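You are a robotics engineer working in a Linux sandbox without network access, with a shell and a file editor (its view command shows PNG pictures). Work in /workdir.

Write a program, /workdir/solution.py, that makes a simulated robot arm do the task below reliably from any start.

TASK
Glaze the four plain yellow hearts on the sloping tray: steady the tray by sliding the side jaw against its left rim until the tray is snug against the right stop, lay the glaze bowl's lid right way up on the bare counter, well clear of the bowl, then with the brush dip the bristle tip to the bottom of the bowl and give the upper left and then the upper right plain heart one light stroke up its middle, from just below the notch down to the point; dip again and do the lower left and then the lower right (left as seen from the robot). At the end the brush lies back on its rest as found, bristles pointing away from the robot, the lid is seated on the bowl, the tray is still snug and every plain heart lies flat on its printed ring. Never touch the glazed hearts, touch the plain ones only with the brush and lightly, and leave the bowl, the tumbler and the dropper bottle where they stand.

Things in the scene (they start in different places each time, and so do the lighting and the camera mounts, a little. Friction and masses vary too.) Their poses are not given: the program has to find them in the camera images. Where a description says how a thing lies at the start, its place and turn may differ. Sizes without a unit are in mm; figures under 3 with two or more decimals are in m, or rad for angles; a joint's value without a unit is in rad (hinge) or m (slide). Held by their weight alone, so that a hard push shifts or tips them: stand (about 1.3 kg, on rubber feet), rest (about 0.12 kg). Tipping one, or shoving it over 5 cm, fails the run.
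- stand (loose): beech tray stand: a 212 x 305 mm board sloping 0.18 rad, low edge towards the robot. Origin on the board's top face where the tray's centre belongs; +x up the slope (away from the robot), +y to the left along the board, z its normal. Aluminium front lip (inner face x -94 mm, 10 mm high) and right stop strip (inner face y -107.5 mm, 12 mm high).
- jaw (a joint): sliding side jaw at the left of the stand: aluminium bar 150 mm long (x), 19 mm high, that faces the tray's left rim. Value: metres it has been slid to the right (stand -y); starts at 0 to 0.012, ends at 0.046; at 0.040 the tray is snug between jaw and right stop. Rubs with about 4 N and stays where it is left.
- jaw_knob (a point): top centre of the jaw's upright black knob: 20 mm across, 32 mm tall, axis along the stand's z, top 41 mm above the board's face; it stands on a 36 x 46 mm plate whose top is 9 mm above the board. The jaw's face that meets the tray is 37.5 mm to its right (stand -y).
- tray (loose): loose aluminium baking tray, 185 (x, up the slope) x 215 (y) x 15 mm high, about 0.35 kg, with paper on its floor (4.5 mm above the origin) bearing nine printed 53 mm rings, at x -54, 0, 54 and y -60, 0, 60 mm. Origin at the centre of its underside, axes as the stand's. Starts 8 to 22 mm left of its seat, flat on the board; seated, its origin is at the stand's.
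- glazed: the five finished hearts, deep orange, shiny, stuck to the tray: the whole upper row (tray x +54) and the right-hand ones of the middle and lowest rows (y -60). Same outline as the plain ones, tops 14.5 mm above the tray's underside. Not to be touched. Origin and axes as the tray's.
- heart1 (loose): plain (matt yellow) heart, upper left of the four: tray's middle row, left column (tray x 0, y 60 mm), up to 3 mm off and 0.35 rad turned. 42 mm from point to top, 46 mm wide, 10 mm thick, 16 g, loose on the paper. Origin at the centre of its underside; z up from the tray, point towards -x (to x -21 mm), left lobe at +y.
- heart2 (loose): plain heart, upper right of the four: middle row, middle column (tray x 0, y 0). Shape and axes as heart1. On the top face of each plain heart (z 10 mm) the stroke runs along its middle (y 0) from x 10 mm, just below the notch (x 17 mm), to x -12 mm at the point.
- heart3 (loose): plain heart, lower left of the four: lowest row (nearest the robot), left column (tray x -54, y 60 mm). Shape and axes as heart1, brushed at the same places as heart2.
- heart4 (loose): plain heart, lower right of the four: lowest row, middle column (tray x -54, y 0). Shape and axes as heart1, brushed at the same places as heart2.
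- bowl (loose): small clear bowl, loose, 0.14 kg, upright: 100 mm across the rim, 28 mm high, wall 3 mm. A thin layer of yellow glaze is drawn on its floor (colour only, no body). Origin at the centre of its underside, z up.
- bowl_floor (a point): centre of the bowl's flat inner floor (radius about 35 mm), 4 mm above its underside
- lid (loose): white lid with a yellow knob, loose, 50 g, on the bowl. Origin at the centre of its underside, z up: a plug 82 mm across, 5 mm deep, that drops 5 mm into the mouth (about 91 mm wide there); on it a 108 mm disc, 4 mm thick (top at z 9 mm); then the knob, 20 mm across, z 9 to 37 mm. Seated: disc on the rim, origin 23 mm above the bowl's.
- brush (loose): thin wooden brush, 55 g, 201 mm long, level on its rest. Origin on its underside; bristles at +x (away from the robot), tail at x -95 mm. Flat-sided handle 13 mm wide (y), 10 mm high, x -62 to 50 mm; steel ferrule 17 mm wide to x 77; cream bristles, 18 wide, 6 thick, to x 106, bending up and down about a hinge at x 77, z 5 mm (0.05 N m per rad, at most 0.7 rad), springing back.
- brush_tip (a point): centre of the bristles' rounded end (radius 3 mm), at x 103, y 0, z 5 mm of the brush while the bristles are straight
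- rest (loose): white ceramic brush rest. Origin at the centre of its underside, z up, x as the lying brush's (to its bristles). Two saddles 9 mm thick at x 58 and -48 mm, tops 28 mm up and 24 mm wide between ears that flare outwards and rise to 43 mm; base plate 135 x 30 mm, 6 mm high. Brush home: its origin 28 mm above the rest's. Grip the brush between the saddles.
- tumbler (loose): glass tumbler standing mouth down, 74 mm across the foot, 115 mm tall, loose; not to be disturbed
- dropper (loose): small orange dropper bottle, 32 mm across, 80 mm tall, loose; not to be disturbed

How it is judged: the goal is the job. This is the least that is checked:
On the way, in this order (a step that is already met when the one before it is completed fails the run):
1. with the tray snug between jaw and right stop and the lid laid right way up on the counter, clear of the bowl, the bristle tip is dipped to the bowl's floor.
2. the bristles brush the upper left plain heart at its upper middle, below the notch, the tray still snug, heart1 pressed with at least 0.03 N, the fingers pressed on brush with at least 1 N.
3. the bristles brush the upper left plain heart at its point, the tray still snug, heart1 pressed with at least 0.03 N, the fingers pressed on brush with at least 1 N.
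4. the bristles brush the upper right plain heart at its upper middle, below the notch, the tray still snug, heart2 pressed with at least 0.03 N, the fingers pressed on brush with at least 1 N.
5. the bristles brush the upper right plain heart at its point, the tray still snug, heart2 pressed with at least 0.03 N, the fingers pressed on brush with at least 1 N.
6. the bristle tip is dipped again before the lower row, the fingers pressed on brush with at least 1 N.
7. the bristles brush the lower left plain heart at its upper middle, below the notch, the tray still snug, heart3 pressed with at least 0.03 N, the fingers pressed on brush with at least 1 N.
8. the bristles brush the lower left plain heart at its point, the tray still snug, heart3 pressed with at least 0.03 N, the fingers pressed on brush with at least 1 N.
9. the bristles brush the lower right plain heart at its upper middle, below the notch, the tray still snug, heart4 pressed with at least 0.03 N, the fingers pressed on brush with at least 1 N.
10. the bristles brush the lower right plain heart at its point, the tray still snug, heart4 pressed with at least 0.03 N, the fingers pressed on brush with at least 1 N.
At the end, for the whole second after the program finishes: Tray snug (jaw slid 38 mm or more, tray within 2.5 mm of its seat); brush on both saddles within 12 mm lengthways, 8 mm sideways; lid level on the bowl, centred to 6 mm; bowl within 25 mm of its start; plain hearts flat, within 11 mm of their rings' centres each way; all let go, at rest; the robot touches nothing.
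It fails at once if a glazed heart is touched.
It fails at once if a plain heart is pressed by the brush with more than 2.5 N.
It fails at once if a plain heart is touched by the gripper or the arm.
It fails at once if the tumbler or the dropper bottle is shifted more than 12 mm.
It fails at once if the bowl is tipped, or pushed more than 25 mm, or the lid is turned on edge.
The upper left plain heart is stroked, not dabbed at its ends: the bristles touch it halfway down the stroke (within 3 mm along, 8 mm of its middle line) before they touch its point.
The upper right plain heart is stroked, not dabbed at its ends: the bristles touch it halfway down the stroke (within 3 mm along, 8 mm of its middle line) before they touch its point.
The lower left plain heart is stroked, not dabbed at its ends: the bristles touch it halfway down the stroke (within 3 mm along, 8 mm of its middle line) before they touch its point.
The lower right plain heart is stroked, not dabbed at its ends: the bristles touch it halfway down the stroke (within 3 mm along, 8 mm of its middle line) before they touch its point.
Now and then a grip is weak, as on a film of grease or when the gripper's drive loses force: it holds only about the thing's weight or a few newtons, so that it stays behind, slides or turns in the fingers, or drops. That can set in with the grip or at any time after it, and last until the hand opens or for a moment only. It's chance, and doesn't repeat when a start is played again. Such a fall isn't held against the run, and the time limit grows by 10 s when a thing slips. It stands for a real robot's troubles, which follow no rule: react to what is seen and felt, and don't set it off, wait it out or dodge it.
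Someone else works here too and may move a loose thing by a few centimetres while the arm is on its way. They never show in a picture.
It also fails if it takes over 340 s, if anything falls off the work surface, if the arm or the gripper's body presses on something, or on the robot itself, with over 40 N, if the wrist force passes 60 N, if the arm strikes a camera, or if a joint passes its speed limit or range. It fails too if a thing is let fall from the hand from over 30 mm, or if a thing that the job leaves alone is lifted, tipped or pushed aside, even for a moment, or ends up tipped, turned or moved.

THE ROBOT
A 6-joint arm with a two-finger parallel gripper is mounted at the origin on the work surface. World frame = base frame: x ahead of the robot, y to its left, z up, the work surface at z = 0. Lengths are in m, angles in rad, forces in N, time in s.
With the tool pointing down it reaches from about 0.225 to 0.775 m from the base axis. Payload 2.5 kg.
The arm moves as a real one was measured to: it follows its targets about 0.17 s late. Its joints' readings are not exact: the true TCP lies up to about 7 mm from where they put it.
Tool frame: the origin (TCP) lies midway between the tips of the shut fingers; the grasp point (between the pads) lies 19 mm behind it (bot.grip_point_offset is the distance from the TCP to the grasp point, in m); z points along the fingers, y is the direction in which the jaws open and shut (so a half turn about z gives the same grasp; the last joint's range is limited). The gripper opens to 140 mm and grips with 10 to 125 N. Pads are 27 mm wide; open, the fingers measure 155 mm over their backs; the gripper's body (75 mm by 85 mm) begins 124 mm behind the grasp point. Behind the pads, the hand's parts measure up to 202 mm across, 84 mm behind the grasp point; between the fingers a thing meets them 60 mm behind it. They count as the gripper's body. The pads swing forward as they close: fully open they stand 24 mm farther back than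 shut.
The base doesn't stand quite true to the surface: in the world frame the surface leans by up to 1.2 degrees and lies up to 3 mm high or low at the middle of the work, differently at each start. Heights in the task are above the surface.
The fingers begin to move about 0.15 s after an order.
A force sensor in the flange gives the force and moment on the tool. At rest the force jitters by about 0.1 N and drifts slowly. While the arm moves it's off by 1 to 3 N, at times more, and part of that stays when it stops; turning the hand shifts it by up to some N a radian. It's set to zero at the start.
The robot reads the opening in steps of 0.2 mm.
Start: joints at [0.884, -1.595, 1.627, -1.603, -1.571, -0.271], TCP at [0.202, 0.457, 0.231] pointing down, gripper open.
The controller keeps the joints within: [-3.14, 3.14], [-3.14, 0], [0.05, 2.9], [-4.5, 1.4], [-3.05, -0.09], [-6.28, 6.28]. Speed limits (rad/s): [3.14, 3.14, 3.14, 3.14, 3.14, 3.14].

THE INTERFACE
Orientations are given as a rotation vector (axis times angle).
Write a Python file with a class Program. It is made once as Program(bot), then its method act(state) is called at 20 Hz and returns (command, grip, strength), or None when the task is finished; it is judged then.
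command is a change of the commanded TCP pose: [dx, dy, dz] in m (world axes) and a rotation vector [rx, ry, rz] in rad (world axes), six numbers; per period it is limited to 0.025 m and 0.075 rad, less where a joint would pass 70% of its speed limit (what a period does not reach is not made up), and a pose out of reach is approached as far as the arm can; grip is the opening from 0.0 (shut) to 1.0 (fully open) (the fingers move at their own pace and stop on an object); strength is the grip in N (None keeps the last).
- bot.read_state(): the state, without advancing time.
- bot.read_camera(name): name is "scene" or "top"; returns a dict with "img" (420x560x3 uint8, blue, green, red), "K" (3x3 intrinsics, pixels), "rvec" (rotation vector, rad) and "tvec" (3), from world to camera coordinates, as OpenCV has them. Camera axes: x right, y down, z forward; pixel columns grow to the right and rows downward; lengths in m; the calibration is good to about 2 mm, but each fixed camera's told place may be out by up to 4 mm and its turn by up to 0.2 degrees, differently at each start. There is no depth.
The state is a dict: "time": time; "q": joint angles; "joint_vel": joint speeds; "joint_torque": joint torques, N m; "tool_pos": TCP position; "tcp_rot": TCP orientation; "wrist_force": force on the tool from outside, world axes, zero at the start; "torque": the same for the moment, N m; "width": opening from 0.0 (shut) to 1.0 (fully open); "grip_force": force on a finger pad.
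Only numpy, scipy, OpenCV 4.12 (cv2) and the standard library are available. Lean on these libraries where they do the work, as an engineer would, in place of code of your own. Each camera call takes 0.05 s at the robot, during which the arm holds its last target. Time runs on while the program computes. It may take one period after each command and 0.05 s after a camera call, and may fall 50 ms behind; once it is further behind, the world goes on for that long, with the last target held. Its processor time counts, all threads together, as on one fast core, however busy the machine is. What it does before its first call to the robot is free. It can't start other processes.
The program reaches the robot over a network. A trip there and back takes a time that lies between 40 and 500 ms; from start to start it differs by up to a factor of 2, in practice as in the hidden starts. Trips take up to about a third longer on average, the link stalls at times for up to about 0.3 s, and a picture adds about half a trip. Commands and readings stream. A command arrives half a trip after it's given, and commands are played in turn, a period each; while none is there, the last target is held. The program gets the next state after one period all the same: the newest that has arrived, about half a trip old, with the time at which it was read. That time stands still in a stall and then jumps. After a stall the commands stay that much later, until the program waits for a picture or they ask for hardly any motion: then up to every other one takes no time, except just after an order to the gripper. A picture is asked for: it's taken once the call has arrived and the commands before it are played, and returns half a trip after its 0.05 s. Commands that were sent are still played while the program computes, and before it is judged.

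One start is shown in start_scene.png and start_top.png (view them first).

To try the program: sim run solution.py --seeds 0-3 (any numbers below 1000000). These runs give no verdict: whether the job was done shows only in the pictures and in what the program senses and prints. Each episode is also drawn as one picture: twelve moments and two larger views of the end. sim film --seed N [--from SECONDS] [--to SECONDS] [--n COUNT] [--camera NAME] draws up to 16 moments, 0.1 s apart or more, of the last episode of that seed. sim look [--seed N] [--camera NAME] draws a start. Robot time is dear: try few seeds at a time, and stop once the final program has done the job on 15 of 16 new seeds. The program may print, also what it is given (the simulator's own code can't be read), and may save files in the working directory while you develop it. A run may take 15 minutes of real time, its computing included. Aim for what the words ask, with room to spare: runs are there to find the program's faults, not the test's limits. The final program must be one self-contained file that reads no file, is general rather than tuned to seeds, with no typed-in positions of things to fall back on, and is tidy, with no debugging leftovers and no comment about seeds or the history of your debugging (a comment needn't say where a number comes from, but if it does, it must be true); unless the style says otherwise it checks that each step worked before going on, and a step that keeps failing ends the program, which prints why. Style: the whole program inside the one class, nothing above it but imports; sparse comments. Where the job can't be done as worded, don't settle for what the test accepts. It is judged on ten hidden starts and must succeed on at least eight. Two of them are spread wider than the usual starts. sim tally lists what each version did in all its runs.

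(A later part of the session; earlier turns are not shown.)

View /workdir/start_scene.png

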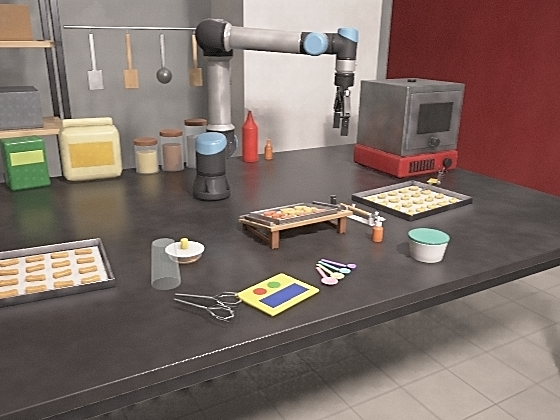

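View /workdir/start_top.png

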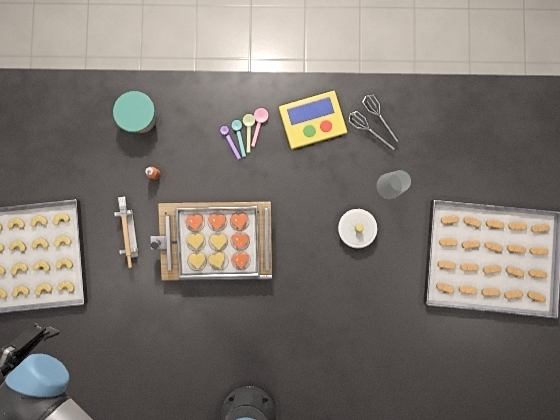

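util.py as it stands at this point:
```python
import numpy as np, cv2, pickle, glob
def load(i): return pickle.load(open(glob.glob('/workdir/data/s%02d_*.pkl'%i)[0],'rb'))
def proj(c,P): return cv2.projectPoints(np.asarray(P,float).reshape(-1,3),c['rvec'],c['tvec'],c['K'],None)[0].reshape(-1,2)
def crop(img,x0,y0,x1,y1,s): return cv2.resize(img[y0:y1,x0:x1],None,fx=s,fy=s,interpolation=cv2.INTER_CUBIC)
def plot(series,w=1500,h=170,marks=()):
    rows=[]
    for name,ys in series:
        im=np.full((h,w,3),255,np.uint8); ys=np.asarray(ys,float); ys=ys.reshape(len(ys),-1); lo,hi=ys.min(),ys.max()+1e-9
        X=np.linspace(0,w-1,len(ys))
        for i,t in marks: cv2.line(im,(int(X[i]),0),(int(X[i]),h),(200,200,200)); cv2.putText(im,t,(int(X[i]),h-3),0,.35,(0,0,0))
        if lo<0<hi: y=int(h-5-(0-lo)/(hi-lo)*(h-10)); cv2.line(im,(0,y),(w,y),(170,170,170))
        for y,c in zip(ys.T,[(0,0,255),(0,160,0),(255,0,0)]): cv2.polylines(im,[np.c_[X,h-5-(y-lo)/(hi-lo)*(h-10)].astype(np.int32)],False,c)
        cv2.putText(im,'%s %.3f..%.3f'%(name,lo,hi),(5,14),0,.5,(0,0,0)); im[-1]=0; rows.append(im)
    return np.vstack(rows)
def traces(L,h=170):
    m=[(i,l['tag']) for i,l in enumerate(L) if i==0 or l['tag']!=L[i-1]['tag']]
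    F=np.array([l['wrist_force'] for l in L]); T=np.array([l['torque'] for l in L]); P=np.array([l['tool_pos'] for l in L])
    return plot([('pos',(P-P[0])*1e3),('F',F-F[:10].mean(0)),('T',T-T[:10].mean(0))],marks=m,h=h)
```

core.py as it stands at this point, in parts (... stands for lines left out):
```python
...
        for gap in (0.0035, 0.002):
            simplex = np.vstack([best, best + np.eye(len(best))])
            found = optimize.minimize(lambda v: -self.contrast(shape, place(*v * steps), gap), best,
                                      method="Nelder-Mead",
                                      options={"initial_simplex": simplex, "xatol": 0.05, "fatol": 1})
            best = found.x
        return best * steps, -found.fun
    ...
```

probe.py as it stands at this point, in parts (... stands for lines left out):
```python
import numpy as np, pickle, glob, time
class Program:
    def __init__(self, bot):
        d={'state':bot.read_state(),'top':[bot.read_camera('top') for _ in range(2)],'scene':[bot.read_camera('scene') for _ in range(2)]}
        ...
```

```bash
cd /workdir; cat > solution.py <<'E'
from collections import deque
from itertools import product

import cv2
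import numpy as np
from scipy import ndimage, optimize
from scipy.spatial.transform import Rotation


class Program:
    """Clamps the tray, opens the bowl, glazes four hearts and tidies up.

    The hand leans towards the robot so that the top camera sees past it. The camera is tied to
    the arm by sighting the fingertips, the counter's plane by touching it. The job is a
    generator that yields one command per period.
    """

    class Failed(Exception):
        pass

    class Slipped(Exception):
        pass

    RATE = 20
    FULL_OPENING = 0.14
    WRIST = (0, 0, 0.33)
    WORKSPACE = (0.12, 0.80, -0.62, 0.62)
    CELL = 0.002

    SLOPE = 0.18
    STAND_HEIGHT = 0.055
    PLAIN = ((0, 0.060), (0, 0), (-0.054, 0.060), (-0.054, 0))
    GLAZED = ((0.054, 0.060), (0.054, 0), (0.054, -0.060), (0, -0.060), (-0.054, -0.060))
    LID_SEAT = 0.023
    SADDLE = 0.028
    TIP = (0.103, 0, 0.005)
    BRUSH_PITCH = 0.65
    BRISTLE_TORQUE = 0.02

    def __init__(self, bot):
        self.build_shapes()
        self.bot = bot
        self.state = bot.read_state()
        self.wrenches = deque(maxlen=10)
        self.hand = self.home = self.measured()
        self.opening, self.strength = 0.0, 40.0
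        self.held_width, self.needs_firm_grip = None, False
        self.correction, self.sightings = np.zeros(4), []
        self.level, self.lean, self.touches = np.zeros(3), np.eye(4), []
        self.stand_tint = 0.0
        self.tray = self.stand = self.bowl = self.lid = self.rest = self.brush = None
        self.brush_grasp, self.brush_astray = None, False
        self.heart_bias = 0.0
        self.job = self.run()

    def act(self, state):
        if state["time"] > self.state["time"]:
            self.wrenches.append(np.r_[state["wrist_force"], state["torque"]])
        self.state = state
        try:
            return next(self.job, None)
        except self.Failed as why:
            print(f"Stopped at {state['time']:.0f} s: {why}")
            return None

    def run(self):
        yield from self.survey()
        yield from self.clamp_tray()
        yield from self.open_bowl()
        for row in ((0, 1), (2, 3)):
            yield from self.with_brush(self.dip)
            for index in row:
                yield from self.with_brush(self.paint, index)
        yield from self.with_brush(self.return_brush)
        yield from self.shift_lid(onto_bowl=True)
        yield from self.final_check()

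    # Geometry. Poses are 4x4 with x ahead and z up (for the hand: back along the fingers).

    @staticmethod
    def pose(x=0.0, y=0.0, z=0.0, yaw=0.0, pitch=0.0):
        cy, sy, cp, sp = np.cos(yaw), np.sin(yaw), np.cos(pitch), np.sin(pitch)
        return np.array([[cy * cp, -sy, cy * sp, x], [sy * cp, cy, sy * sp, y],
                         [-sp, 0, cp, z], [0, 0, 0, 1]])

    @staticmethod
    def turned(rotvec):
        pose = np.eye(4)
        pose[:3, :3] = Rotation.from_rotvec(rotvec).as_matrix()
        return pose

    @staticmethod
    def apply(pose, points):
        return np.asarray(points) @ pose[:3, :3].T + pose[:3, 3]

    @staticmethod
    def heading(pose):
        return np.arctan2(-pose[0, 1], pose[1, 1])

    @staticmethod
    def apart(a, b):
        return np.linalg.norm(a[:2, 3] - b[:2, 3])

    @staticmethod
    def relative(frame, pose):
        return np.linalg.solve(frame, pose)

    def raised(self, pose, height):
        return self.pose(z=height) @ pose

    def counter(self, x, y):
        return self.level[0] + self.level[1] * x + self.level[2] * y

    def standing(self, x, y, height=0.0, yaw=0.0, pitch=0.0):
        return self.pose(x, y, self.counter(x, y) + height) @ self.lean @ self.pose(yaw=yaw, pitch=pitch)

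    def add_touch(self, point, height=0.0):
        self.touches.append(point - (0, 0, height))
        x, y, z = np.transpose(self.touches)
        weak_prior = np.diag([0.003, 0.01, 0.01])
        rows = np.vstack([np.c_[np.ones_like(x), x, y], weak_prior])
        self.level = np.linalg.lstsq(rows, np.r_[z, 0, 0, 0], rcond=None)[0]
        self.lean = self.turned((self.level[2], -self.level[1], 0))

    # Vision

    def look(self):
        yield from self.settle()
        self.develop(self.bot.read_camera("top"))

    def develop(self, shot):
        blue, green, red = cv2.split(shot["img"].astype(np.float32))
        tint = (red - blue) / 70
        self.view = {"tint": tint, "handle": tint - self.stand_tint, "orange": (red - green) / 60,
                     "light": (0.3 * red + 0.59 * green + 0.11 * blue) / 100}
        turn = Rotation.from_rotvec(np.ravel(shot["rvec"])).as_matrix()
        self.lens, self.told_eye = shot["K"] @ turn, -turn.T @ np.ravel(shot["tvec"])

    def eye(self):
        return self.told_eye + self.correction[:3]

    def project(self, points, correction):
        """Rows and columns of points, with the camera shifted by correction[:3] and yawed by [3]."""
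        lens = self.lens @ self.pose(yaw=correction[3])[:3, :3]
        rays = (points - self.told_eye - correction[:3]) @ lens.T
        return np.array([rays[..., 1] / rays[..., 2], rays[..., 0] / rays[..., 2]])

    def sample(self, feature, points):
        pixels = self.project(points, self.correction)
        return ndimage.map_coordinates(self.view[feature], pixels, order=1, mode="nearest")

    def ground(self, region, height):
        x, y = np.mgrid[region[0]:region[1]:self.CELL, region[2]:region[3]:self.CELL]
        return np.dstack([x, y, self.counter(x, y) + height])

    def in_front_of(self, pose, height):
        """The pose raised along the camera's line of sight, so that it keeps its background."""
        ray = self.eye() - pose[:3, 3]
        return self.pose(*ray * height / ray[2]) @ pose

    @staticmethod
    def edge(feature, corners, z, weight=1.0):
        """Points and outward normals of an anticlockwise line (mm); the feature is higher inside."""
        points, normals = [], []
        corners = np.asarray(corners, float)
        for start, side in zip(corners, np.diff(corners, axis=0)):
            length = np.linalg.norm(side)
            count = max(1, round(length / 2.5))
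            points += [[*(start + side * (i + 0.5) / count), z] for i in range(count)]
            normals += [[side[1] / length, -side[0] / length, 0]] * count
        return feature, np.array(points) / 1000, np.array(normals), weight

    def ring(self, feature, radius, z, weight=1.0):
        angles = np.linspace(0, 2 * np.pi, 33)
        return self.edge(feature, radius * np.c_[np.cos(angles), np.sin(angles)], z, weight)

    def end(self, feature, start, stop, half_width, z, weight=1.0):
        """Both sides of a bar from x = start, and its end at x = stop."""
        y = half_width * np.sign(stop - start)
        return self.edge(feature, [(start, -y), (stop, -y), (stop, y), (start, y)], z, weight)

    def build_shapes(self):
        angles = np.radians(np.linspace(-50, 134, 14))
        lobe = np.c_[8 + 13 * np.cos(angles), 10 + 13 * np.sin(angles)]
        heart = np.vstack([lobe, [-21, 0], lobe[::-1] * [1, -1]])
        board = [(-30, 180), (-106, 180), (-106, -125), (106, -125), (106, 180), (30, 180)]
        head = self.end("light", 78, 106, 9.5, 6)
        self.shapes = {
            "heart": [self.edge("tint", heart, 14.5)],
            "tray": [self.edge("orange", heart + 1000 * np.array(at), 14.5) for at in self.GLAZED],
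            "board": [self.edge("light", board, 0)],
            "lid": [self.ring("light", 54, 8, 2), self.ring("tint", 10, 28)],
            "bowl": [self.ring("tint", 37.5, 5, 2), self.ring("light", 51, 28)],
            "rest": [self.end("light", 0, 67.5, 15, 6), self.end("light", 0, -67.5, 15, 6)],
            "brush": [self.end("handle", -62, 50, 6.5, 6, 2), self.end("handle", -62, -95, 5, 6, 0.7), head],
            "brush front": [self.end("handle", 28, 50, 6.5, 6), head],
            "bristles": [self.end("tint", 90, 106, 9.5, 6, -1)],
        }

    def contrast(self, shape, pose, gap=0.002):
        total = 0.0
        for feature, points, normals, weight in shape:
            sides = self.apply(pose, np.stack([points - gap * normals, points + gap * normals]))
            inner, outer = self.sample(feature, sides)
            total += weight * np.tanh(inner - outer).mean()
        return total / sum(abs(part[3]) for part in shape)

    def fit(self, shape, place, candidates, steps):
        """Refines the best candidate parameters of place(); returns them and the outline's contrast."""
        steps = np.asarray(steps, float)
        best = np.array(max(candidates, key=lambda v: self.contrast(shape, place(*v), 0.0035))) / steps
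        for gap in (0.0035, 0.002):
            options = {"initial_simplex": np.vstack([best, best + np.eye(len(best))]), "xatol": 0.05, "fatol": 1}
            found = optimize.minimize(lambda v: -self.contrast(shape, place(*v * steps), gap), best,
                                      method="Nelder-Mead", options=options)
            best = found.x
        return best * steps, -found.fun

    def offset(self, shape, expected, reach):
        """How far from the expected pose the shape is seen, horizontally, and its contrast."""
        span = np.arange(-reach, reach + 0.001, 0.002)
        return self.fit(shape, lambda x, y: self.pose(x, y) @ expected, product(span, span), (0.002, 0.002))

    def search(self, name, height, near=None, yaws=(0.0,), pitch=0.0):
        """Template search on the rectified picture, then a fit; returns the pose and its contrast."""
        shape = self.shapes[name]
        half = int(max(np.linalg.norm(part[1], axis=1).max() for part in shape) / self.CELL) + 5
        outward = np.array([-1, 1, -1, 1])
        region = self.WORKSPACE if near is None else np.repeat(near[:2, 3], 2) + 0.07 * outward
        grid = self.ground(region + half * self.CELL * outward, height + shape[0][1][0, 2])
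        maps = {feature: self.sample(feature, grid) for feature in {part[0] for part in shape}}
        maps = {feature: m / 2 if feature == "light" else np.clip(m, 0, 1.2) for feature, m in maps.items()}
        peaks = []
        for yaw in yaws:
            kernels = {feature: np.zeros((2 * half + 1,) * 2, np.float32) for feature in maps}
            for (feature, points, normals, weight), side in product(shape, (-1, 1)):
                spots = self.apply(self.pose(yaw=yaw), points + side * 0.0035 * normals)
                cells = np.rint(spots[:, :2] / self.CELL).astype(int) + half
                np.add.at(kernels[feature], tuple(cells.T), -side * weight / len(points))
            score = sum(cv2.matchTemplate(maps[feature], kernels[feature], cv2.TM_CCORR) for feature in maps)
            i, j = np.unravel_index(score.argmax(), score.shape)
            peaks.append((*grid[i + half, j + half, :2], yaw))
        free = 3 if len(yaws) > 1 else 2

        def place(x, y, yaw=0.0):
            return self.standing(x, y, height, yaw, pitch)
        found, quality = self.fit(shape, place, [peak[:free] for peak in peaks], (0.002, 0.002, 0.03)[:free])
        return place(*found), quality

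    def locate(self, name, height, near, least, turns=False, pitch=0.0):
        yaws = (0.0,)
        if turns:
            yaws = np.arange(-1, 1.01, 0.05) if near is None else self.heading(near) + np.arange(-0.4, 0.41, 0.05)
        pose, quality = self.search(name, height, near, yaws, pitch)
        if quality < least:
            raise self.Failed(f"cannot see the {name}")
        return pose

    def find_tray(self):
        self.tray = self.locate("tray", self.STAND_HEIGHT, self.tray, 0.15, turns=True, pitch=-self.SLOPE)

    def on_tray(self, x, y, yaw):
        return self.tray @ self.pose(x, y, 0, yaw)

    def find_stand(self):
        self.find_tray()
        shifts = [(0, y, 0) for y in np.arange(-0.04, 0.006, 0.002)]
        found, quality = self.fit(self.shapes["board"], self.on_tray, shifts, (0.002, 0.002, 0.02))
        if quality < 0.2:
            raise self.Failed("cannot see the stand")
        self.stand = self.on_tray(*found)

    def tray_gap(self):
        return self.relative(self.stand, self.tray)[1, 3]

    def find_hearts(self):
        self.hearts, shifts = [], np.arange(-0.009, 0.01, 0.003)
        for x, y in self.PLAIN:
            candidates = product(x + shifts, y + shifts, (-0.3, 0, 0.3))
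            found, quality = self.fit(self.shapes["heart"], self.on_tray, candidates, (0.002, 0.002, 0.12))
            if quality < 0.15:
                raise self.Failed("a plain heart is not on its ring")
            self.hearts.append(found)

    def remember_stand(self):
        """Stores the stand's colours, so that its wood is not taken for the brush's handle."""
        corners = self.apply(self.stand, [(x, y, 0) for x in (-0.115, 0.115) for y in (-0.135, 0.19)])
        pixels = self.project(corners, self.correction)[::-1].T.astype(np.int32)
        mask = cv2.fillConvexPoly(np.zeros_like(self.view["tint"]), cv2.convexHull(pixels), 1)
        self.stand_tint = self.view["tint"] * mask
        self.view["handle"] = self.view["tint"] - self.stand_tint

    def find_bowl(self):
        self.bowl = self.locate("bowl", 0.0, self.bowl, 0.2)

    def find_rest(self):
        self.rest = self.locate("rest", 0.0, self.rest, 0.25, turns=True)

    def find_brush(self):
        self.brush = self.locate("brush", self.SADDLE, self.brush, 0.18, turns=True)

    def find_lid(self):
        """Finds the lid on the bowl, on the counter, or propped on the bowl's rim after a fall."""
        lid, quality = self.search("lid", self.LID_SEAT / 2)
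        if quality < 0.25:
            raise self.Failed("cannot see the lid")
        if self.bowl is not None:
            bowl, quality = self.search("bowl", 0.0, self.bowl)
            if quality > 0.2:
                self.bowl = bowl
        covering = self.bowl is None or self.apart(lid, self.bowl) < 0.05
        height, lean = self.LID_SEAT * covering, np.eye(4)
        if not covering and self.apart(lid, self.bowl) < 0.1:
            away = np.r_[lid[:2, 3] - self.bowl[:2, 3], 0]
            angle = np.arctan2(0.029, np.linalg.norm(away))
            height = 0.054 * np.sin(angle) - 0.005
            lean = self.turned(np.cross((0, 0, angle), away / np.linalg.norm(away)))
        expected = self.standing(*lid[:2, 3], height) @ lean
        shift, _ = self.offset(self.shapes["lid"], expected, 0.006)
        self.lid = self.pose(*shift) @ expected

    def map_bare_counter(self):
        self.cells = self.ground(self.WORKSPACE, 0.0)
        light = ndimage.gaussian_filter(self.sample("light", self.cells), 1.5)
        usual = cv2.medianBlur(np.clip(light * 100, 0, 255).astype(np.uint8), 61) / 100
        taken = (light - usual > 0.22) | (usual - light > 0.45) | (self.sample("tint", self.cells) > 0.5)
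        self.clearance = ndimage.distance_transform_edt(~ndimage.binary_opening(taken)) * self.CELL

    def bare_spot(self, wish, room, allowed=True):
        """The bare place nearest to the wish, on the robot's side of the stand and within easy reach."""
        x, y = self.cells[..., 0], self.cells[..., 1]
        local = self.apply(np.linalg.inv(self.stand), self.cells)
        beside = np.max([-0.106 - local[..., 0], local[..., 1] - 0.2, -0.125 - local[..., 1]], axis=0)
        cramped = np.maximum(0, room - np.minimum(self.clearance, beside))
        cost = np.hypot(x - wish[0], y - wish[1]) + 20 * cramped
        cost[(np.hypot(x - 0.17, y) < 0.24) | (x < 0.2) | (x > wish[0] + 0.06) | ~np.asarray(allowed)] = np.inf
        best = np.unravel_index(cost.argmin(), cost.shape)
        if cramped[best] > 0.02 or np.isinf(cost[best]):
            raise self.Failed("no bare counter within reach")
        return self.cells[best][:2]

    # Motion

    def measured(self):
        flip = np.diag([1, -1, -1, 1])
        return self.pose(*self.state["tool_pos"]) @ self.turned(self.state["tcp_rot"]) @ flip

    def width(self):
        return self.state["width"] * self.FULL_OPENING

    @staticmethod
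    def difference(start, goal):
        return np.r_[goal[:3, 3] - start[:3, 3], Rotation.from_matrix(goal[:3, :3] @ start[:3, :3].T).as_rotvec()]

    def step(self, target):
        command, self.hand = self.difference(self.hand, target), target
        yield command, self.opening / self.FULL_OPENING, self.strength
        if self.held_width is not None and self.width() < self.held_width - 0.004:
            self.held_width, self.needs_firm_grip = None, False
            raise self.Slipped("it left the fingers")
        if self.needs_firm_grip and self.state["grip_force"] < 0.2 * self.strength:
            raise self.Slipped("the grip went weak")

    def wait(self, seconds):
        for _ in range(round(seconds * self.RATE)):
            yield from self.step(self.hand)

    def settle(self):
        """Waits for the arm to arrive, making up for any motion that the controller left out."""
        goal = self.hand
        for _ in range(3):
            for _ in range(2 * self.RATE):
                error = np.abs(self.difference(self.measured(), goal))
                if error[:3].max() < 0.0004 and error[3:].max() < 0.003:
                    return
                yield from self.step(goal)
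            if error[:3].max() < 0.002 and error[3:].max() < 0.01:
                return
            self.hand = self.measured()
            yield from self.move(goal)
        raise self.Failed("the arm does not reach its target")

    def move(self, goal, swing=False):
        """Smooth move in a straight line, or with the wrist swinging round the base."""
        start, change = self.hand, self.difference(self.hand, goal)
        wrists = [complex(*self.apply(pose, self.WRIST)[:2]) for pose in (start, goal)]
        sweep = np.log(wrists[1] / wrists[0])
        length = np.linalg.norm(change[:3])
        seconds = max(length / 0.25, 2.0 * length ** 0.5, np.linalg.norm(change[3:]) / 0.7, abs(sweep) / 0.8)
        for share in 0.5 - 0.5 * np.cos(np.linspace(0, np.pi, int(seconds * self.RATE) + 2)[1:]):
            target = self.turned(share * change[3:]) @ start
            target[:3, 3] = start[:3, 3] + share * change[:3]
            if swing:
                detour = wrists[0] * np.exp(share * sweep) - complex(*self.apply(target, self.WRIST)[:2])
                target[:2, 3] += detour.real, detour.imag
            yield from self.step(target)

    def rise(self, height):
        yield from self.move(self.raised(self.hand, max(0.0, height - self.hand[2, 3])))

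    def travel(self, goal):
        if self.apart(self.hand, goal) > 0.1:
            height = 0.145 if self.held_width is None else 0.18
            yield from self.rise(height)
            yield from self.move(self.raised(goal, max(0.0, height - goal[2, 3])), swing=True)
        yield from self.move(goal)

    def hover(self, where, find):
        """Goes to where() and looks again, following the thing if it has been moved meanwhile."""
        for _ in range(4):
            yield from self.travel(where())
            yield from self.look()
            find()
            if self.apart(where(), self.hand) < 0.008:
                return
        raise self.Failed("a thing keeps moving")

    def tare(self):
        yield from self.settle()
        yield from self.wait(0.5)
        self.zero = np.mean(self.wrenches, axis=0)

    def load(self, readings=1):
        return np.mean(list(self.wrenches)[-readings:], axis=0) - self.zero

    def creep(self, direction, distance, felt, lead):
        """Advances until felt(), never more than lead ahead of the last reading; True if it was felt."""
        direction = np.asarray(direction) / np.linalg.norm(direction)
        start, origin = self.hand, self.state["tool_pos"]
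        sent, got, deadline = 0.0, 0.0, self.state["time"] + 2 + distance / lead
        while not felt():
            if got > distance - 0.0004 or self.state["time"] > deadline:
                return False
            sent += np.clip(min(got + lead, distance) - sent, 0, lead / 8)
            yield from self.step(self.pose(*direction * sent) @ start)
            got = (self.state["tool_pos"] - origin) @ direction
        self.contact = self.pose(*direction * got) @ start
        yield from self.step(self.contact)
        return True

    def lower(self, distance, lead=0.0012):
        yield from self.tare()
        return (yield from self.creep((0, 0, -1), distance, lambda: self.load()[2] > 3, lead))

    def grip(self, strength, least, most):
        self.opening, self.strength = 0.0, strength
        for _ in range(int(2.5 * self.RATE)):
            if self.state["grip_force"] > 0.7 * strength:
                break
            yield from self.step(self.hand)
        yield from self.wait(0.4)
        if not least < self.width() < most:
            yield from self.release()
            raise self.Slipped("the fingers missed it")
        self.held_width = self.width()

    def release(self):
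        self.held_width, self.needs_firm_grip = None, False
        self.opening, self.strength = 0.042, 40.0
        for _ in range(3 * self.RATE):
            if self.width() > self.opening - 0.004:
                break
            yield from self.step(self.hand)
        yield from self.move(self.raised(self.hand, 0.045))

    # Calibration

    def survey(self):
        yield from self.look()
        self.find_stand()
        self.remember_stand()
        self.find_brush()
        self.find_lid()
        self.map_bare_counter()
        yield from self.touch_counter(self.bare_spot(self.apply(self.brush, (-0.07, -0.07, 0)), 0.06))
        yield from self.sight_fingers(lambda: self.tray @ self.pose(0.01, 0.04, 0, 0, -0.35), self.find_tray)

    def touch_counter(self, spot):
        yield from self.travel(self.standing(*spot, 0.026, pitch=-0.5))
        if not (yield from self.lower(0.04)):
            raise self.Failed("did not feel the counter")
        self.add_touch(self.apply(self.contact, (-0.0135, 0, 0)))

    def sight_fingers(self, backdrop, find):
        """Shows the shut fingertips to the camera before a bright thing and corrects the camera's pose."""
        yield from self.travel(self.in_front_of(backdrop(), 0.075))
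        yield from self.look()
        for _ in range(3):
            tip, eye = self.apply(self.hand, (0.0135, 0, 0)), self.eye()
            rays = self.apply(self.hand, list(product((-0.0135, 0.0135), (-0.0075, 0.0075), (0, 0.04)))) - eye
            shadow = eye + rays * (tip[2] - eye[2]) / rays[:, 2:] - tip
            hull = cv2.convexHull(1000 * shadow[:, :2].astype(np.float32))[:, 0]
            feature, points, normals, weight = self.edge("light", np.vstack([hull, hull[:1]]), 0, -1)
            front = np.linalg.norm(points, axis=1) < 0.022
            shift, quality = self.offset([(feature, points[front], normals[front], weight)], self.pose(*tip), 0.016)
            if quality > 0.45:
                break
            find()
            yield from self.move(self.in_front_of(backdrop(), 0.075))
            yield from self.look()
        else:
            raise self.Failed("cannot see the fingertips")
        self.sightings.append((tip, self.project(tip + (*shift, 0), self.correction)))

        def misfit(correction):
            errors = [(self.project(point, correction) - pixel) / 0.2 for point, pixel in self.sightings]
            return np.concatenate(errors + [correction / (0.008, 0.008, 0.007, 0.007)])
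        self.correction = optimize.least_squares(misfit, self.correction).x

    # The tray

    def clamp_tray(self):
        def beside_knob(y, z):
            return self.stand @ self.pose(0.002, y, z, 0, -0.25)

        yield from self.hover(lambda: beside_knob(0.19, 0.085), self.find_stand)
        yield from self.move(self.stand @ self.pose(0, 0.179, 0.057))
        if not (yield from self.lower(0.03, lead=0.001)):
            raise self.Failed("did not feel the jaw's knob")
        knob = self.relative(self.stand, self.contact)[2, 3] - 0.041
        under_knob = self.apply(self.stand, (0, 0.179, 0))
        self.add_touch(under_knob + (0, 0, knob / np.cos(self.SLOPE)), self.STAND_HEIGHT)
        yield from self.move(beside_knob(0.19, 0.085))
        yield from self.look()
        self.find_stand()
        snug = 0.1625
        for _ in range(3):
            yield from self.move(beside_knob(0.21, 0.06))
            yield from self.move(beside_knob(0.21, 0.029))
            # Pushing slightly downwards keeps the stand's feet loaded.
            push = self.difference(beside_knob(0.21, 0.029), beside_knob(snug + 0.003, 0.024))[:3]
            yield from self.tare()
            if (yield from self.creep(push, np.linalg.norm(push), lambda: self.load()[:3] @ push < -0.7, 0.008)):
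                raise self.Failed("the jaw is blocked")
            yield from self.creep(push, 0.0055, self.push_stiffens(), 0.001)
            yield from self.move(self.pose(*0.008 * self.stand[:3, 1]) @ self.hand)
            yield from self.move(self.raised(self.hand, 0.06))
            yield from self.look()
            self.find_stand()
            if self.tray_gap() < 0.0018:
                return
            snug -= 0.001
        raise self.Failed("the tray does not come snug")

    def push_stiffens(self):
        sliding = np.mean(list(self.wrenches)[-3:], axis=0)[3:] @ self.stand[:3, 0]
        return lambda: self.wrenches[-1][3:] @ self.stand[:3, 0] > sliding + 0.3

    # The lid

    def lid_grasp(self):
        return self.pose(yaw=self.heading(self.stand)) @ self.pose(0.003, 0, 0.0195, 0, -0.45)

    def choose_lid_place(self):
        in_stand = np.linalg.inv(self.stand)
        clear_path = self.apply(in_stand, self.cells)[..., 1] < max(-0.21, (in_stand @ self.lid)[1, 3])
        clear_of_bowl = np.linalg.norm(self.cells[..., :2] - self.lid[:2, 3], axis=2) > 0.18
        self.lid_place = self.bare_spot(self.lid[:2, 3] - (0.18, 0), 0.09, clear_path & clear_of_bowl)

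    def open_bowl(self):
        self.find_lid()
        self.choose_lid_place()
        yield from self.touch_counter(self.lid_place)
        yield from self.look()
        self.find_lid()
        yield from self.sight_fingers(
            lambda: self.lid @ self.pose(-0.005, 0.022, 0, self.heading(self.stand), -0.55), self.find_lid)
        self.find_stand()
        self.find_hearts()
        self.remember_stand()
        self.find_lid()
        yield from self.shift_lid(onto_bowl=False)

    def shift_lid(self, onto_bowl):
        for attempt in range(4):
            try:
                yield from self.take_lid(careful=attempt > 0)
                yield from self.put_lid(onto_bowl)
            except self.Slipped as why:
                print(f"Lid: {why}")
                yield from self.release()
            yield from self.move(self.raised(self.hand, 0.03) @ self.pose(x=-0.03))
            yield from self.look()
            self.find_lid()
            gap = self.apart(self.lid, self.bowl)
            if gap < 0.004 if onto_bowl else gap > 0.15:
                return
        raise self.Failed("the lid does not get to its place")

    def take_lid(self, careful):
        self.opening = 0.05
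        yield from self.hover(lambda: self.lid @ self.pose(z=0.05) @ self.lid_grasp(), self.find_lid)
        if self.bowl is None:
            self.bowl = self.standing(*self.lid[:2, 3])
            if np.linalg.norm(self.lid_place - self.bowl[:2, 3]) < 0.17:
                self.choose_lid_place()
        grasp = self.lid @ self.lid_grasp()
        if careful:
            yield from self.move(self.lid @ self.pose(z=0.025) @ self.lid_grasp())
            yield from self.move(self.raised(grasp, 0.01))
            if (yield from self.lower(0.01)):
                yield from self.move(self.raised(self.hand, 0.002))
        else:
            yield from self.move(grasp)
            yield from self.settle()
        yield from self.grip(20, 0.014, 0.026)
        yield from self.move(self.carrying_lid(self.lid[:2, 3]))

    def carrying_lid(self, spot):
        return self.standing(*spot, self.LID_SEAT + 0.025) @ self.lid_grasp()

    def put_lid(self, onto_bowl):
        spot, height = self.lid_place, 0.0
        if onto_bowl:
            yield from self.move(self.carrying_lid(self.bowl[:2, 3] - 0.13 * self.hand[:2, 0]))
            yield from self.look()
            self.find_bowl()
            shift, _ = self.offset(self.shapes["lid"], self.hand @ np.linalg.inv(self.lid_grasp()), 0.01)
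            spot, height = self.bowl[:2, 3] - shift, self.LID_SEAT
        yield from self.move(self.carrying_lid(spot))
        yield from self.move(self.standing(*spot, height + 0.011) @ self.lid_grasp())
        if not (yield from self.lower(0.022, lead=0.0014)):
            raise self.Slipped("it did not touch down")
        yield from self.release()

    # The brush

    def with_brush(self, action, *arguments):
        """Runs the action with a firm, known grasp; after a slip, regrips from the rest and repeats it."""
        for _ in range(5):
            try:
                if self.held_width is not None and not self.needs_firm_grip:
                    yield from self.inspect_grasp()
                    yield from self.lay_brush()
                if self.held_width is None:
                    yield from self.retrieve_brush()
                    yield from self.take_brush()
                yield from action(*arguments)
                return
            except self.Slipped as why:
                print(f"Brush: {why}")
                self.needs_firm_grip, self.brush_astray = False, True
                self.held_width, held_width = None, self.held_width
                yield from self.rise(0.18)
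                self.held_width = held_width if self.width() > 0.005 else None
        raise self.Failed("the brush keeps slipping")

    def grasp_at(self, x, tilt, depth):
        return self.pose(x, 0, 0.005, 0, -tilt) @ self.pose(z=-depth)

    def holding_tip_at(self, pose):
        return pose @ self.pose(*-np.array(self.TIP)) @ self.brush_grasp

    def held_brush(self):
        return self.hand @ np.linalg.inv(self.brush_grasp)

    def check_grasp(self, shape):
        """Returns the small offset at which the held brush is seen; a larger one means it has slipped."""
        shift, quality = self.offset(self.shapes[shape], self.held_brush(), 0.006)
        if quality < 0.15 or np.linalg.norm(shift) > 0.0045:
            raise self.Slipped("it has moved in the fingers")
        return shift

    def take_brush(self):
        self.opening, self.brush_grasp = 0.042, self.grasp_at(0.012, 0.6, 0.016)
        yield from self.hover(lambda: self.brush @ self.pose(-0.025, 0, 0.05) @ self.brush_grasp, self.find_brush)
        if self.rest is None:
            self.rest = self.raised(self.brush, -self.SADDLE)
        yield from self.move(self.raised(self.brush, 0.03) @ self.brush_grasp)
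        yield from self.move(self.brush @ self.brush_grasp)
        yield from self.settle()
        yield from self.grip(50, 0.006, 0.017)
        self.needs_firm_grip = True
        yield from self.move(self.raised(self.hand, 0.02))
        yield from self.move(self.in_front_of(self.brush, 0.07) @ self.brush_grasp)
        yield from self.look()
        self.check_grasp("brush front")

    def lay_brush(self):
        def over_rest(height, aside=0.0):
            # A brush that has turned too far in the fingers is laid down by its lower end.
            tilt = np.arctan2(self.brush_grasp[2, 0], self.brush_grasp[0, 0])
            pitch = tilt - np.clip(tilt, -0.8, 0.95)
            lift = self.SADDLE + height + 0.1 * abs(np.sin(pitch))
            return self.rest @ self.pose(0, aside, lift, 0, pitch) @ self.brush_grasp

        yield from self.hover(lambda: over_rest(0.075, 0.015), self.find_rest)
        if self.needs_firm_grip:
            yield from self.move(self.in_front_of(self.raised(self.rest, self.SADDLE), 0.05) @ self.brush_grasp)
            yield from self.look()
            self.check_grasp("brush front")
        self.needs_firm_grip = False
        yield from self.move(over_rest(0.03))
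        yield from self.move(over_rest(0.01))
        self.strength = 12
        if not (yield from self.lower(self.hand[2, 3] - self.rest[2, 3], lead=0.0014)):
            raise self.Slipped("it did not touch down")
        yield from self.release()
        self.brush, self.brush_astray = self.raised(self.rest, self.SADDLE), True

    def is_on_rest(self, lengthways):
        local = self.relative(self.rest, self.brush)
        saddles = self.apply(local, [(0.058, 0, 0), (-0.048, 0, 0)])
        return abs(local[0, 3]) < lengthways and np.abs(saddles[:, 1]).max() < 0.007 and local[0, 0] > 0

    def return_brush(self):
        yield from self.lay_brush()
        yield from self.move(self.pose(*-0.03 * self.rest[:3, 0]) @ self.hand)
        yield from self.look()
        self.brush, quality = self.search("brush", self.SADDLE, self.brush, self.heading(self.rest) + np.array([-0.05, 0, 0.05]))
        if quality < 0.18 or not self.is_on_rest(0.007):
            raise self.Slipped("it does not lie true on its rest")

    def inspect_grasp(self):
        """Shows the brush's side to the camera, over bare counter, and measures how it sits in the fingers."""
        spot = self.bare_spot(self.rest[:2, 3] - (0.13, 0.08), 0.08)
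        shown = self.in_front_of(self.standing(*spot), 0.16) @ self.turned((-0.55, 0, 0))
        yield from self.travel(shown @ self.pose(-0.05) @ self.brush_grasp)
        yield from self.look()

        def axis(slide, drop, pitch):
            return self.hand @ self.pose(0, 0, 0.012, 0, pitch) @ self.pose(slide, 0, drop)

        def facing_camera(*where):
            _, y, z = self.apply(np.linalg.inv(axis(*where)), self.eye())
            return axis(*where) @ self.turned((np.arctan2(-y, z), 0, 0)) @ self.pose(z=-0.006)

        slides = np.arange(-0.04, 0.041, 0.008) - self.brush_grasp[0, 3]
        candidates = product(slides, np.arange(-0.02, 0.025, 0.005), np.arange(-1.5, 1.4, 0.08))
        found, quality = self.fit(self.shapes["brush"], facing_camera, candidates, (0.004, 0.003, 0.05))
        if quality < 0.15:
            raise self.Slipped("it cannot be seen in the fingers")
        self.brush_grasp = self.relative(axis(*found) @ self.pose(z=-0.005), self.hand)

    def retrieve_brush(self):
        """Brings a brush that may have fallen back to its rest."""
        if not self.brush_astray:
            return
        self.opening = 0.042
        yield from self.travel(self.home)
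        yield from self.look()
        all_round = np.arange(-np.pi, np.pi, 0.06)
        self.brush, quality = self.search("brush", self.SADDLE, None, all_round)
        if quality < 0.15:
            raise self.Failed("cannot see the fallen brush")
        if not self.is_on_rest(0.02):
            yield from self.pick_fallen_brush()
            yield from self.inspect_grasp()
            yield from self.lay_brush()
        self.brush_astray = False

    def pick_fallen_brush(self):
        def clear_of(thing, point, low, high):
            local = self.apply(np.linalg.inv(thing), point)[:2]
            return np.any(local < low) or np.any(local > high)

        on_stand = not clear_of(self.stand, self.brush[:3, 3], (-0.106, -0.125), (0.106, 0.18))
        height = self.STAND_HEIGHT - 0.01 if on_stand else 0.0
        brush, _ = self.search("brush", height, self.brush, self.heading(self.brush) + np.array([-0.05, 0, 0.05]))
        for x in (0.012, -0.005, 0.03, -0.022, -0.074):
            point = self.apply(brush, (x, 0, 0))
            if clear_of(self.stand, point, (-0.122, -0.15), (0.122, 0.2)) and clear_of(self.bowl, point, -0.065, 0.065):
                break
        else:
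            raise self.Failed("the brush lies where the fingers would touch the tray or the bowl")
        self.opening, self.brush_grasp = 0.036, self.grasp_at(x, 0.0, 0.004)
        yield from self.travel(self.raised(brush, 0.045) @ self.brush_grasp)
        if (yield from self.lower(0.03 if not on_stand else 0.055, lead=0.0025)):
            self.brush_grasp = self.grasp_at(x, 0.0, 0.012)
        elif not on_stand:
            yield from self.lower(0.022)
        yield from self.move(self.raised(self.hand, 0.002))
        yield from self.grip(60, 0.005, 0.02)
        yield from self.rise(0.18)

    # Glazing

    def bristle_drag(self, readings=4):
        return -self.load(readings)[3:] @ self.hand[:3, 1]

    def over(self, surface, x, height):
        return self.holding_tip_at(surface @ self.pose(x, 0, 0.003 + height, 0, self.BRUSH_PITCH))

    def land(self, surface):
        """Glides down and backwards onto the surface's origin; returns the height where it is felt.

        Bristles pressed straight down give next to no wrist torque; trailing ones do.
        """
        glide = self.apply(surface, (-1.2, 0, -1)) - surface[:3, 3]
        for start in (0.005, 0.009):
            yield from self.move(self.over(surface, 0.006, start))
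            yield from self.tare()
            began = self.hand
            if not (yield from self.creep(glide, 0.02, lambda: self.bristle_drag() > self.BRISTLE_TORQUE, 0.0025)):
                raise self.Slipped("the bristles do not reach down")
            sunk = (began - self.contact)[:3, 3] @ surface[:3, 2]
            if sunk > 0.0015:
                return start - sunk
        raise self.Slipped("the bristles hang too low")

    def dip(self):
        def floor():
            return self.bowl @ self.pose(0.006, 0, 0.004, self.heading(self.stand))

        yield from self.hover(lambda: self.holding_tip_at(self.in_front_of(floor(), 0.06) @ self.pose(pitch=0.45)),
                              self.find_bowl)
        surface = self.pose(*-self.check_grasp("bristles")) @ floor()
        yield from self.move(self.over(surface, 0.006, 0.03))
        height = yield from self.land(surface)
        yield from self.move(self.over(surface, -0.003, height - 0.002))
        yield from self.wait(0.7)
        yield from self.move(self.over(surface, 0, 0.04))

    def paint(self, index):
        x, y, turn = self.hearts[index]

        def top(along):
            # The stroke follows the heart's own middle line; the brush stays square to the tray.
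            return self.on_tray(x, y, turn) @ self.pose(along, 0, 0.0145, -turn)

        def above():
            return self.holding_tip_at(self.in_front_of(top(0.006), 0.03) @ self.pose(pitch=self.BRUSH_PITCH))

        for _ in range(3):
            yield from self.hover(above, self.find_tray)
            aim = self.pose(*-self.check_grasp("bristles"), self.heart_bias)
            height = yield from self.land(aim @ top(0.0115))
            self.heart_bias += height + 0.0015
            yield from self.move(self.over(aim @ top(0.0105), 0, height - 0.0022))
            yield from self.settle()
            felt = yield from self.stroke(self.over(aim @ top(-0.0175), 0, height - 0.0022))
            yield from self.move(self.hand @ self.pose(z=0.025))
            if felt:
                return
            print(f"Heart {index + 1}: the stroke was not felt all the way")
        raise self.Failed(f"the bristles do not stay on heart {index + 1}")

    def stroke(self, goal):
        """Draws the brush to the goal; True if the bristles dragged at its start, middle and end."""
        path = self.difference(self.hand, goal)[:3]
        origin, length, drags = self.state["tool_pos"], np.linalg.norm(path), [[], [], [], []]

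        def record():
            share = (self.state["tool_pos"] - origin) @ path / length ** 2
            if 0.02 < share < 0.92:
                drags[int(share * 4)].append(self.bristle_drag(1))
            return False
        yield from self.creep(path, length, record, 0.006)
        return all(part and np.mean(part) > 0.7 * self.BRISTLE_TORQUE for part in drags)

    def final_check(self):
        yield from self.wait(0.3)
        self.find_stand()
        self.find_hearts()
        self.find_brush()
        if self.tray_gap() > 0.0025:
            raise self.Failed("the tray is no longer snug")
        if np.abs(np.array(self.hearts)[:, :2] - self.PLAIN).max() > 0.01:
            raise self.Failed("a plain heart has left its ring")
        print(f"Done at {self.state['time']:.0f} s")
E
cat > harness.py <<'E'

import pickle, os, time, traceback
class Program(Base):
    def __init__(self, bot):
        self.log=[]; self.pics=[]; self.tag=''; np.set_printoptions(precision=1,suppress=True,linewidth=200)
        super().__init__(bot)
        for n in 'survey touch_counter sight_fingers clamp_tray take_lid put_lid take_brush lay_brush inspect_grasp retrieve_brush pick_fallen_brush dip paint land stroke lower'.split():
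            setattr(self,n,self.wrap(n,getattr(self,n)))
        self.file='/workdir/data/run_%s.pkl'%RUN
    def P(self,*a): print('%5.1f'%self.state['time'],*a)
    def wrap(self,n,f):
        def g(*a,**k):
            old,self.tag=self.tag,n; i0=len(self.log); h0=self.hand
            try: r=yield from f(*a,**k)
            finally: self.tag=old
            if n=='lower': self.P(old,'lowered %.1f'%((h0[2,3]-self.hand[2,3])*1e3),r)
            if n=='land': self.P(old,'land %.1f'%(r*1e3))
            if n=='stroke': self.P('stroke',r,np.array([np.mean(x) for x in np.array_split([-(l['torque']-self.zero[3:])@self.hand[:3,1] for l in self.log[i0:]],6)])*1e3)
            if n=='sight_fingers': self.P('corr',self.correction*1e3,'level',self.level*1e3)
            if n=='clamp_tray': self.P('gap %.1f'%(self.tray_gap()*1e3),'stand moved',(self.stand[:2,3]-self.s0[:2,3])*1e3)
            if n=='inspect_grasp': self.P('grasp',self.brush_grasp[:3,3]*1e3,'tilt %.2f'%np.arctan2(self.brush_grasp[2,0],self.brush_grasp[0,0]))
            return r
        return g
    def push_stiffens(self):
        self.s0=self.stand; return super().push_stiffens()
    def develop(self,shot):
        super().develop(shot); self.pics.append(dict(top=shot,hand=self.hand,tag=self.tag,t=self.state['time'],level=self.level,corr=self.correction,fits=[]))
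    def fit(self,shape,place,c,s):
        v,q=super().fit(shape,place,c,s); n=[k for k,x in self.shapes.items() if x is shape]; n=n[0] if n else 'fingers'
        self.pics[-1]['fits'].append((n,shape,place(*v),q,v)); return v,q
    def locate(self,name,height,near,*a,**k):
        r=super().locate(name,height,near,*a,**k)
        if near is not None and self.apart(r,near)>.012: self.P('MOVED',name,(r-near)[:2,3]*1e3,self.tag)
        return r
    def check_grasp(self,shape):
        try: return super().check_grasp(shape)
        finally: f=self.pics[-1]['fits'][-1]; self.P('check',shape,f[4]*1e3,'q%.2f'%f[3])
    def find_hearts(self):
        super().find_hearts(); self.P('hearts',((np.array(self.hearts)-np.c_[self.PLAIN,[0]*4])*[1e3,1e3,57.3]).ravel())
    def final_check(self):
        self.P('lid off %.1f'%(self.apart(self.lid,self.bowl)*1e3),'brush',self.relative(self.rest,self.brush)[:2,3]*1e3)
        yield from super().final_check()
        qs={}
        for p in self.pics:
            for f in p['fits']: qs.setdefault(f[0],[]).append(f[3])
        self.P('gap %.1f'%(self.tray_gap()*1e3),{k:round(float(min(v)),2) for k,v in qs.items()})
    def act(self,s):
        self.log.append(dict(s,hand=self.hand,tag=self.tag))
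        try: c=super().act(s)
        except Exception: print(traceback.format_exc()); c=None
        c=self.meddle(c)
        if c is None or len(self.log)%300==0: pickle.dump((self.log,self.pics),open(self.file,'wb'))
        return c
    def meddle(self,c): return c
E
cat > go.sh <<'E'
#!/bin/bash
# usage: go.sh seed [extra.py]
(sed 's/^class Program:/class Base:/' solution.py; echo "RUN='$1'"; cat harness.py $2) > dev_$1.py
sim run dev_$1.py --seeds $1; rm dev_$1.py
E
chmod +x go.sh; cat > show.py <<'E'
from util import *
import sys, solution
log,pics=pickle.load(open('data/run_%s.pkl'%sys.argv[1],'rb'))
t0,t1=(float(sys.argv[2]),float(sys.argv[3])) if len(sys.argv)>2 else (0,999)
P=solution.Program.__new__(solution.Program); P.stand_tint=0
ims=[]
for p in pics:
    if not t0<=p['t']<=t1: continue
    P.develop(p['top']); s=3; im=crop(p['top']['img'],0,0,560,420,s)
    for n,shape,T,q,v in p['fits']:
        for f,pt,_,w in shape:
            for r,c in P.project(P.apply(T,pt),p['corr']).T: cv2.circle(im,(int((c+.5)*s),int((r+.5)*s)),1,(255,0,0),-1)
    r,c=P.project(p['hand'][:3,3],p['corr']); r=int(np.clip(r-15,60,360)); c=int(np.clip(c,65,495))
    im=im[(r-60)*s:(r+60)*s,(c-65)*s:(c+65)*s].copy(); cv2.putText(im,'%.0f %s'%(p['t'],p['tag']),(3,14),0,.5,(0,255,0))
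    cv2.putText(im,' '.join('%s %.2f'%(f[0][:5],f[3]) for f in p['fits'] if f[0]!='heart'),(3,30),0,.45,(0,255,0)); ims.append(im)
ims+=[ims[0]*0]*(-len(ims)%5)
cv2.imwrite('m.png',np.vstack([np.hstack(ims[i:i+5]) for i in range(0,len(ims),5)]))
E
cat > t4.py <<'E'
from util import *
import solution
np.set_printoptions(precision=3,suppress=True,linewidth=200)
class B:
    def __init__(s,d): s.d=d
    def read_state(s): return s.d['state']
ims=[]
for i in range(16):
    d=load(i); P=solution.Program(B(d)); P.develop(d['top'][0]); P.find_stand(); P.remember_stand(); P.find_brush(); P.find_lid(); P.map_bare_counter(); P.choose_lid_place()
    a=P.bare_spot(P.apply(P.brush,(-.07,-.07,0)),.06); b=P.bare_spot(P.brush[:2,3]-(.13,.08),.08)
    B2,q=P.search('brush',.028,None,np.arange(-np.pi,np.pi,.06))
    print(i,'gap %.1f'%(P.tray_gap()*1e3),P.brush[:2,3],'%.2f %.2f'%(P.heading(P.brush),q),B2[:2,3]-P.brush[:2,3],a,b,P.lid_place,P.lid[:2,3])
    im=cv2.cvtColor(np.clip(P.sample('light',P.cells)*100,0,255).astype(np.uint8),cv2.COLOR_GRAY2BGR); im[P.clearance==0,2]=255
    for s,r in((a,30),(b,40),(P.lid_place,27)): cv2.circle(im,(int((s[1]+.62)/.002),int((s[0]-.12)/.002)),r,(0,255,0))
    ims.append(cv2.resize(im[::-1,::-1],None,fx=.7,fy=.7))
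cv2.imwrite('m.png',np.vstack([np.hstack(ims[i*4:i*4+4]) for i in range(4)]))
E
python3 t4.py
```

View /workdir/m.png

```text
0 gap 16.5 [0.385 0.297] -0.02 0.34 [ 0. -0.] [0.314 0.226] [0.258 0.224] [ 0.38 -0.31] [ 0.562 -0.31 ]
1 gap 19.5 [0.367 0.377] -0.33 0.39 [-0. -0.] [0.276 0.33 ] [0.236 0.298] [ 0.438 -0.318] [ 0.62  -0.317]
2 gap 10.5 [0.424 0.26 ] 0.02 0.39 [0. 0.] [0.354 0.186] [0.342 0.168] [ 0.268 -0.324] [ 0.449 -0.325]
3 gap 14.4 [0.448 0.405] -0.13 0.39 [ 0. -0.] [0.368 0.344] [0.318 0.326] [ 0.278 -0.356] [ 0.459 -0.355]
4 gap 19.8 [0.486 0.397] -0.01 0.39 [ 0. -0.] [0.414 0.324] [0.356 0.318] [ 0.31  -0.312] [ 0.491 -0.312]
5 gap 13.5 [0.483 0.255] 0.21 0.40 [ 0. -0.] [0.428 0.16 ] [0.352 0.172] [ 0.324 -0.316] [ 0.505 -0.316]
6 gap 17.9 [0.429 0.41 ] 0.31 0.41 [-0.  0.] [0.384 0.316] [0.294 0.32 ] [ 0.292 -0.316] [ 0.473 -0.317]
7 gap 7.8 [0.426 0.296] -0.10 0.41 [ 0. -0.] [0.35  0.232] [0.296 0.216] [ 0.42  -0.308] [ 0.601 -0.308]
8 gap 14.5 [0.484 0.363] -0.02 0.40 [ 0. -0.] [0.412 0.288] [0.354 0.282] [ 0.354 -0.382] [ 0.534 -0.382]
9 gap 20.5 [0.43  0.371] -0.27 0.36 [0. 0.] [0.34  0.314] [0.3   0.292] [ 0.26  -0.336] [ 0.44  -0.337]
10 gap 17.9 [0.468 0.38 ] -0.25 0.37 [-0.  0.] [0.382 0.33 ] [0.338 0.3  ] [ 0.336 -0.28 ] [ 0.518 -0.28 ]
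11 gap 9.8 [0.374 0.408] 0.10 0.35 [-0. -0.] [0.31  0.326] [0.244 0.328] [ 0.3   -0.338] [ 0.481 -0.338]
12 gap 18.2 [0.457 0.386] -0.34 0.40 [ 0. -0.] [0.364 0.34 ] [0.328 0.306] [ 0.402 -0.278] [ 0.583 -0.277]
13 gap 16.8 [0.484 0.369] 0.17 0.28 [ 0. -0.] [0.428 0.282] [0.354 0.29 ] [ 0.362 -0.332] [ 0.543 -0.332]
14 gap 19.5 [0.416 0.248] 0.16 0.43 [-0. -0.] [0.258 0.224] [0.238 0.232] [ 0.43  -0.224] [ 0.61 -0.2 ]
15 gap 18.0 [0.474 0.287] -0.17 0.40 [-0.  0.] [0.392 0.228] [0.344 0.206] [ 0.342 -0.194] [ 0.524 -0.194]
```

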